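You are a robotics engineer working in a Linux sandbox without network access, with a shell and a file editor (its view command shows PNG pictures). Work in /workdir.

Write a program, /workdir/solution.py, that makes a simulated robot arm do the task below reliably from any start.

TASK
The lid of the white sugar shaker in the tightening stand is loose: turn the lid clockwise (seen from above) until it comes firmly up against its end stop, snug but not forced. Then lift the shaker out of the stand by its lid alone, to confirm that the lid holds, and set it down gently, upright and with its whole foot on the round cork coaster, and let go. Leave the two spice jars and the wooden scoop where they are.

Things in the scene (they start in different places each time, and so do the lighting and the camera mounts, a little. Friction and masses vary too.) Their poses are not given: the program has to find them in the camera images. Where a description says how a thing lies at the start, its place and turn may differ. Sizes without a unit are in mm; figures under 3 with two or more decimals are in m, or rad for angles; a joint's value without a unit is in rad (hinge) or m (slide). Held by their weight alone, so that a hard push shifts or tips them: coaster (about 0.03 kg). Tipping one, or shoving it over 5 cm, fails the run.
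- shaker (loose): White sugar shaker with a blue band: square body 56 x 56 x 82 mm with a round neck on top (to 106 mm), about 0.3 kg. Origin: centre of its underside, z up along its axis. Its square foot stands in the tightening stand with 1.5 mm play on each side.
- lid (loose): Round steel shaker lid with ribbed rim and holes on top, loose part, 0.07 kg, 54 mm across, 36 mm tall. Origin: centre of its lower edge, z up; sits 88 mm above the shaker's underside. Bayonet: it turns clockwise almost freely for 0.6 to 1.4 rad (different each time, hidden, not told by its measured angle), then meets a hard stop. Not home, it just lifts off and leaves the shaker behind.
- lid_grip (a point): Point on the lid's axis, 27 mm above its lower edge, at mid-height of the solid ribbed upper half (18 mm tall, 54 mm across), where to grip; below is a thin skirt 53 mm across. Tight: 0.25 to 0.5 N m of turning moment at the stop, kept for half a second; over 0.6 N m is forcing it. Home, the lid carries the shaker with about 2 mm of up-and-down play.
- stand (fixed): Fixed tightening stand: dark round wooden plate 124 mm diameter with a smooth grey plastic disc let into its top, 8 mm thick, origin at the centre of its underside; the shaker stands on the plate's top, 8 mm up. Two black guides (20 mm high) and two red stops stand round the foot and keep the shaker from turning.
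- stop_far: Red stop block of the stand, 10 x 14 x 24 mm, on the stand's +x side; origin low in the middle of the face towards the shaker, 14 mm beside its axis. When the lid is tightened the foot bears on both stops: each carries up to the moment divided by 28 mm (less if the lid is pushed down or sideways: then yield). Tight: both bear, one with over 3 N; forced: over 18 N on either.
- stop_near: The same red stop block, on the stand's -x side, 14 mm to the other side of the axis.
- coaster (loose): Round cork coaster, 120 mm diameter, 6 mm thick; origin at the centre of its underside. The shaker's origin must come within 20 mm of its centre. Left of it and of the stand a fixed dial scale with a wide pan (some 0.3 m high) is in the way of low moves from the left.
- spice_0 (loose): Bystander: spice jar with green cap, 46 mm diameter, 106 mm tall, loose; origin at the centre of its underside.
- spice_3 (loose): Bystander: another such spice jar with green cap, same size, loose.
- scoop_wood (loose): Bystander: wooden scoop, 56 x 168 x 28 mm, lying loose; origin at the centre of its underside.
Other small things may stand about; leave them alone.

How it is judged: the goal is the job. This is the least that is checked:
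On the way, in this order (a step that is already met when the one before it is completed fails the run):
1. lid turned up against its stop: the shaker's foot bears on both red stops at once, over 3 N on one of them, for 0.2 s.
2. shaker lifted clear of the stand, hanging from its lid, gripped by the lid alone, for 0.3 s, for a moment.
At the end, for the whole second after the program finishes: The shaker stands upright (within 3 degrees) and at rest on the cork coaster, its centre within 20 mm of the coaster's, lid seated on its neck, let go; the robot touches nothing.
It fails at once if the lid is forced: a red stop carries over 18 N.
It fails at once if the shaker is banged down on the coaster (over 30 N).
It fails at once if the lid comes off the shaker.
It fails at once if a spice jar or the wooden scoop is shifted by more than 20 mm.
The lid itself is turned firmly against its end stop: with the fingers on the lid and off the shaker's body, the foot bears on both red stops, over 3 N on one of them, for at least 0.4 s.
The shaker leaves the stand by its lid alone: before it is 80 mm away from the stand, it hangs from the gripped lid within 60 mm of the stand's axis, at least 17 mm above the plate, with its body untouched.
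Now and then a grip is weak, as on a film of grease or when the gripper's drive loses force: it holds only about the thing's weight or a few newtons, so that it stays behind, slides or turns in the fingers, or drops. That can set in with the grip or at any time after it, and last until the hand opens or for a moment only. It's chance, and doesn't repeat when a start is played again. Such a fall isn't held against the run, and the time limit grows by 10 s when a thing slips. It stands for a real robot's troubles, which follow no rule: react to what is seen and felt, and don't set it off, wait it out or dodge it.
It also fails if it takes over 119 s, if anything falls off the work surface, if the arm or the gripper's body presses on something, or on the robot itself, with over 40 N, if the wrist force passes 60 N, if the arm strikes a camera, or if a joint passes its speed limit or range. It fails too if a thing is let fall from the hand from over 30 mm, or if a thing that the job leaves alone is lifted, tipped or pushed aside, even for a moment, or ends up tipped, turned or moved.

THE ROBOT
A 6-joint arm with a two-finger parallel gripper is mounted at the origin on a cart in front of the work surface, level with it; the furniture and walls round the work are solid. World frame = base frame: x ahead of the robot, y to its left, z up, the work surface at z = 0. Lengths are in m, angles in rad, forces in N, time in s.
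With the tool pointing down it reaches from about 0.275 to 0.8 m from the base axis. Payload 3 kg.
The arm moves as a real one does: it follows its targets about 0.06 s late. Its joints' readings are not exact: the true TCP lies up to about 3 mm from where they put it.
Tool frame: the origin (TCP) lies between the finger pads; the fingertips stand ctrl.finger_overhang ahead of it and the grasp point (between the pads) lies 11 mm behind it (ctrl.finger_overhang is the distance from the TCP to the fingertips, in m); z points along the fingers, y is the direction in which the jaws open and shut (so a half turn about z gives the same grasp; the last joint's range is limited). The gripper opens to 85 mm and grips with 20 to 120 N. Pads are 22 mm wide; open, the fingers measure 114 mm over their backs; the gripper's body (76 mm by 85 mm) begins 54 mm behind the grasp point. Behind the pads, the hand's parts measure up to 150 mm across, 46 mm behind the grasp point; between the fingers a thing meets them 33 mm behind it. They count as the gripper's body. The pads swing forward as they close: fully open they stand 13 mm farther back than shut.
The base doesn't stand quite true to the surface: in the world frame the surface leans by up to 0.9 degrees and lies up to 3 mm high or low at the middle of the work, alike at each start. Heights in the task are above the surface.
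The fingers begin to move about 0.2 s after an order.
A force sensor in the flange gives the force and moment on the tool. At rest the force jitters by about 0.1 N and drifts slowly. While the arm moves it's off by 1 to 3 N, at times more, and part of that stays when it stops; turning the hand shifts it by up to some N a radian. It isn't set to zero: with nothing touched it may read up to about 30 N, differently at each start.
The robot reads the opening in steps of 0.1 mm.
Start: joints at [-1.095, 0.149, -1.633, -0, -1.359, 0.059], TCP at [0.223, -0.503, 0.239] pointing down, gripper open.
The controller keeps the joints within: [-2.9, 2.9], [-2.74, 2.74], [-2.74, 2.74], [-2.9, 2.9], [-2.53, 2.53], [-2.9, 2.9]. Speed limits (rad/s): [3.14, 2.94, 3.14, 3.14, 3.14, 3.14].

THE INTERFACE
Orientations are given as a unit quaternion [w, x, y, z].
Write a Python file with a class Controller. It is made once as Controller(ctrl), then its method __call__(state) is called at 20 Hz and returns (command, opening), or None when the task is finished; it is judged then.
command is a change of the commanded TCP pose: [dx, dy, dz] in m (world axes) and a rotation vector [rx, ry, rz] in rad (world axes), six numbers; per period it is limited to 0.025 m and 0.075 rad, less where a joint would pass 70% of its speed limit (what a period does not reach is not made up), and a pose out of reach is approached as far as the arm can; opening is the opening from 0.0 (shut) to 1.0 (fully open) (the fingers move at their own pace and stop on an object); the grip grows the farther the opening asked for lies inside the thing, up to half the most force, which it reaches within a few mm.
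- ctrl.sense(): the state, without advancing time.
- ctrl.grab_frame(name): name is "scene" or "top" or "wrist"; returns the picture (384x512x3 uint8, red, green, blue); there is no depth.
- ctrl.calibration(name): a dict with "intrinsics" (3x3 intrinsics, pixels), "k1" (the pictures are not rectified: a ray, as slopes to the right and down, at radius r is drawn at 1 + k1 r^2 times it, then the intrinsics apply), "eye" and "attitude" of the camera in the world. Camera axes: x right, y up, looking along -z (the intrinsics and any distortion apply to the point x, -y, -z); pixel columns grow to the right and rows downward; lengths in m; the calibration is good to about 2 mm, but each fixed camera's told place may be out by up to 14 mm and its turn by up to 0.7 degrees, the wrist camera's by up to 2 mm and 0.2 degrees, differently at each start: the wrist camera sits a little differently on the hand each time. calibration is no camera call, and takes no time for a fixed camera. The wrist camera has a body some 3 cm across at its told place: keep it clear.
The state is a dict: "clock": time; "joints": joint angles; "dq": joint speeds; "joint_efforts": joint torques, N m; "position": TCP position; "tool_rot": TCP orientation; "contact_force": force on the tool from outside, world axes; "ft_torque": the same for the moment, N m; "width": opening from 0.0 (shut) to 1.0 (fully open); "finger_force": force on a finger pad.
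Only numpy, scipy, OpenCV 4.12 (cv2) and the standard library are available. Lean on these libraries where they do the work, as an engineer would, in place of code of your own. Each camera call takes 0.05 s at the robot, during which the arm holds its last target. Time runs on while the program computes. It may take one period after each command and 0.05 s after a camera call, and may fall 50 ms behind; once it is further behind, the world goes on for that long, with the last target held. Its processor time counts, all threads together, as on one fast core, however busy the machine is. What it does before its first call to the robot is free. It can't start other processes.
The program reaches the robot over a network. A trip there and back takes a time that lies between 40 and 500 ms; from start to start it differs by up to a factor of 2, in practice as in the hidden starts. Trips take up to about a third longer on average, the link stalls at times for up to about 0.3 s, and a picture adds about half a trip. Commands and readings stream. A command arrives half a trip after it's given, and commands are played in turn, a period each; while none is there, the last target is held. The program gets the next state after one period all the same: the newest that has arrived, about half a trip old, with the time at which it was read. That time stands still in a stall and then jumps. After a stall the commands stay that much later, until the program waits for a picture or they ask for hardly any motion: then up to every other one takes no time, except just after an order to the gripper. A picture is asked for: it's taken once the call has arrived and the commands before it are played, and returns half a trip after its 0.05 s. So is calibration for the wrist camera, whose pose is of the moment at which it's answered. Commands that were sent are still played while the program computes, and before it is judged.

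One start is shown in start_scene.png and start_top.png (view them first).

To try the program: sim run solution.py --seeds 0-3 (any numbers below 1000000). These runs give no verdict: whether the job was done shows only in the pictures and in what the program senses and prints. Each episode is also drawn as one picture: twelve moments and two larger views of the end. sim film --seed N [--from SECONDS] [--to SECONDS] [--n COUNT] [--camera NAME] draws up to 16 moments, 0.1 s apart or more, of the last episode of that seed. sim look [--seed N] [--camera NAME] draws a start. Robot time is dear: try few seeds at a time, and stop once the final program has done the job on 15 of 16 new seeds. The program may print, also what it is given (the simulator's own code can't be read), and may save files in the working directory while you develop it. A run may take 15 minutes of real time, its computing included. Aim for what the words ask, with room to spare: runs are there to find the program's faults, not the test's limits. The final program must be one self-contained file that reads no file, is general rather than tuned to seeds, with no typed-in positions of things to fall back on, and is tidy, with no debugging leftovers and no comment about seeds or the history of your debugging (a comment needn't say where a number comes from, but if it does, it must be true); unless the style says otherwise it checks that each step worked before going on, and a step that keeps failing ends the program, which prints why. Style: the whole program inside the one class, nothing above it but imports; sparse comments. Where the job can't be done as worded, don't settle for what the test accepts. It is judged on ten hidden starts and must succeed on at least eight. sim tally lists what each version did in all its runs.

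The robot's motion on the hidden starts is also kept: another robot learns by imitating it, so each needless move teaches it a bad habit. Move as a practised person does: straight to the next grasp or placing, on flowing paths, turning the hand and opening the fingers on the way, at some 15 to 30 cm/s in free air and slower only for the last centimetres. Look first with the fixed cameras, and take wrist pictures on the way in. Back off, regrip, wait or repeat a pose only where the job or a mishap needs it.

View /workdir/start_scene.png

View /workdir/start_top.png

```bash
cd /workdir; ls -la; sim --help; sim run --help; sim look --help; sim film --help; nproc; python3 -c "import cv2,scipy,numpy;print(cv2.__version__,scipy.__version__,numpy.__version__)"
```

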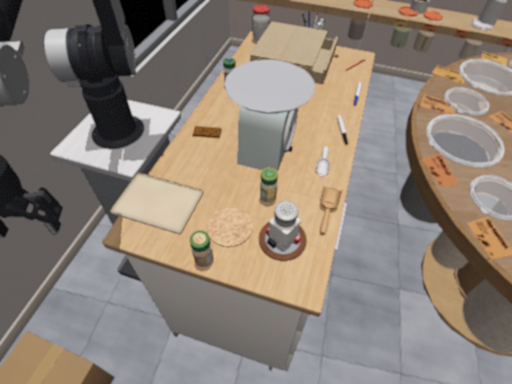

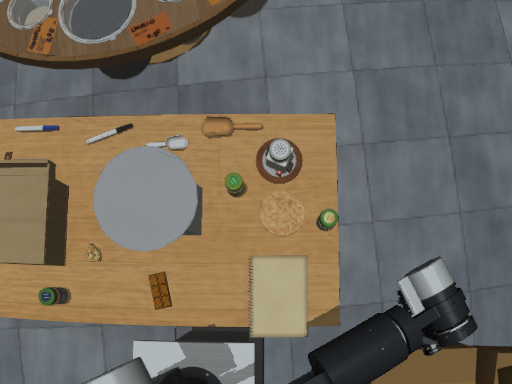

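```text
total 532
drwxr-xr-x  3 agent agent   4096 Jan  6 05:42 .
drwxr-xr-x 23 root  root    4096 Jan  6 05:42 ..
drwxr-xr-x  2 agent agent   4096 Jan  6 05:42 pics
-rw-r--r--  1 agent agent 265949 Jan  1  1970 start_scene.png
-rw-r--r--  1 agent agent 262538 Jan  1  1970 start_top.png
usage: sim [-h] {run,look,film,tally} ...

positional arguments:
  {run,look,film,tally}

options:
  -h, --help            show this help message and exit
usage: sim run [-h] [--seeds SEEDS] [--film] program

positional arguments:
  program

options:
  -h, --help     show this help message and exit
  --seeds SEEDS
  --film
usage: sim look [-h] [--seed SEED] [--camera CAMERA]

options:
  -h, --help       show this help message and exit
  --seed SEED
  --camera CAMERA
usage: sim film [-h] [--seed SEED] [--from START] [--to STOP] [--n N]
                [--camera CAMERA]

options:
  -h, --help       show this help message and exit
  --seed SEED
  --from START
  --to STOP
  --n N
  --camera CAMERA
4
4.12.0 1.16.1 2.3.5
```

```bash
cd /workdir; mkdir -p dev; cat > dev/grab.py <<'E'
import numpy as np, cv2, pickle, time, os
class Controller:
    def __init__(s, ctrl):
        s.c=ctrl
    def __call__(s, st):
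        c=s.c
        d={'st':st}
        print(st, c.finger_overhang, [a for a in dir(c) if a[0]!='_'])
        for n in ('top','scene','wrist'):
            d[n]=c.grab_frame(n); d[n+'_cal']=c.calibration(n); print(n,d[n+'_cal'],c.sense()['clock'])
        k=len([f for f in os.listdir('/workdir/dev') if f.startswith('s_')])
        pickle.dump(d,open('/workdir/dev/s_%d.pkl'%time.time_ns(),'wb'))
        return None
E
sim run dev/grab.py --seeds 0-1; ls dev pics; sim look --seed 2 --camera top; sim look --seed 2 --camera wrist
```

```text
seed 0: ran (2.43 s)
  peaks (forces smoothed over 0.04 s; joint_speed as a share of its limit): {'wrist_N': 0.03, 'joint_speed': 0.0}
  printed:
    {'clock': 0.0, 'joints': array([-1.09512741e+00,  1.49600427e-01, -1.63352402e+00,  8.09337681e-05,
           -1.35950075e+00,  5.88724258e-02]), 'dq': array([ 0.00163098, -0.0006866 , -0.00299337, -0.00163615, -0.00208875,
           -0.00017727]), 'joint_efforts': array([ 4.06971475e-01, -2.52846599e+01,  2.53637439e+01, -6.75469750e-01,
            3.68321982e-04,  3.75960383e-03]), 'position': array([ 0.22257589, -0.50269865,  0.23876293]), 'tool_rot': array([-2.90055036e-04,  8.38098247e-01, -5.45519075e-01, -4.28915511e-04]), 'contact_force': array([  3.43136996,   6.14564767, -10.26528904]), 'ft_torque': array([ 0.19845436, -0.0207748 ,  0.05498594]), 'finger_force': 0.0, 'width': 0.9998477751756438} 0.008 ['Unreachable', 'calibration', 'finger_overhang', 'grab_frame', 'sense']
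    top {'intrinsics': array([[538.28281668,   0.        , 260.80341165],
           [  0.        , 538.28281668, 182.17851433],
           [  0.        ,   0.        ,   1.        ]]), 'k1': -0.2436754053728916, 'eye': array([ 0.34894565, -0.15812419,  1.39481725]), 'attitude': array([-0.70386232, -0.05538762,  0.06238463,  0.70542059])} 0.2333
    scene {'intrinsics': array([[348.24901692,   0.        , 259.29724857],
           [  0.        , 348.24901692, 186.54404006],
           [  0.        ,   0.        ,   1.        ]]), 'k1': -0.04844402598546145, 'eye': array([ 0.70923316, -0.70389596,  0.75981334]), 'attitude': array([0.93282059, 0.32913522, 0.06542339, 0.13128415])} 0.5417
    wrist {'intrinsics': array([[350.36520181,   0.        , 254.18041525],
           [  0.        , 350.36520181, 192.41015875],
           [  0.        ,   0.        ,   1.        ]]), 'k1': -0.07789747301373094, 'eye': array([ 0.24853782, -0.58251314,  0.37354032]), 'attitude': array([-0.20477553,  0.03428777, -0.16329576,  0.96448215])} 1.0417
seed 1: ran (2.55 s)
  peaks (forces smoothed over 0.04 s; joint_speed as a share of its limit): {'wrist_N': 0.03, 'joint_speed': 0.0}
  printed:
    {'clock': 0.0, 'joints': array([-1.09511445e+00,  1.49612308e-01, -1.63354210e+00,  6.80295397e-05,
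           -1.35949709e+00,  5.89067162e-02]), 'dq': array([-0.00047626,  0.00079886, -0.00254393, -0.00049474,  0.00377505,
            0.00248158]), 'joint_efforts': array([ 4.09051340e-01, -2.52972368e+01,  2.53684909e+01, -6.74045397e-01,
            1.09668534e-02,  8.85470534e-03]), 'position': array([ 0.22257581, -0.50269153,  0.23874814]), 'tool_rot': array([-2.91076587e-04,  8.38093164e-01, -5.45526872e-01, -4.43469689e-04]), 'contact_force': array([ 0.79101818, -6.17927368, -2.65568962]), 'ft_torque': array([0.0230706 , 0.00809291, 0.00476272]), 'finger_force': 0.0, 'width': 0.9998477751756438} 0.008 ['Unreachable', 'calibration', 'finger_overhang', 'grab_frame', 'sense']
    top {'intrinsics': array([[538.28281668,   0.        , 260.80341165],
           [  0.        , 538.28281668, 182.17851433],
           [  0.        ,   0.        ,   1.        ]]), 'k1': -0.2436754053728916, 'eye': array([ 0.33868318, -0.16588036,  1.38418006]), 'attitude': array([-0.69881549, -0.04769366,  0.05333646,  0.71171445])} 0.25
    scene {'intrinsics': array([[348.24901692,   0.        , 259.29724857],
           [  0.        , 348.24901692, 186.54404006],
           [  0.        ,   0.        ,   1.        ]]), 'k1': -0.04844402598546145, 'eye': array([ 0.72879511, -0.68321579,  0.75439232]), 'attitude': array([0.93587335, 0.32526526, 0.05025929, 0.12576802])} 0.575
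    wrist {'intrinsics': array([[350.36520181,   0.        , 254.18041525],
           [  0.        , 350.36520181, 192.41015875],
           [  0.        ,   0.        ,   1.        ]]), 'k1': -0.07789747301373094, 'eye': array([ 0.24853737, -0.58251332,  0.37354084]), 'attitude': array([-0.20477545,  0.03428773, -0.16329569,  0.96448218])} 1.1583
2 run
dev:
grab.py
s_1799214207163113350.pkl
s_1799214207242911517.pkl

pics:
picture: /workdir/pics/look_1.png
picture: /workdir/pics/look_2.png
```

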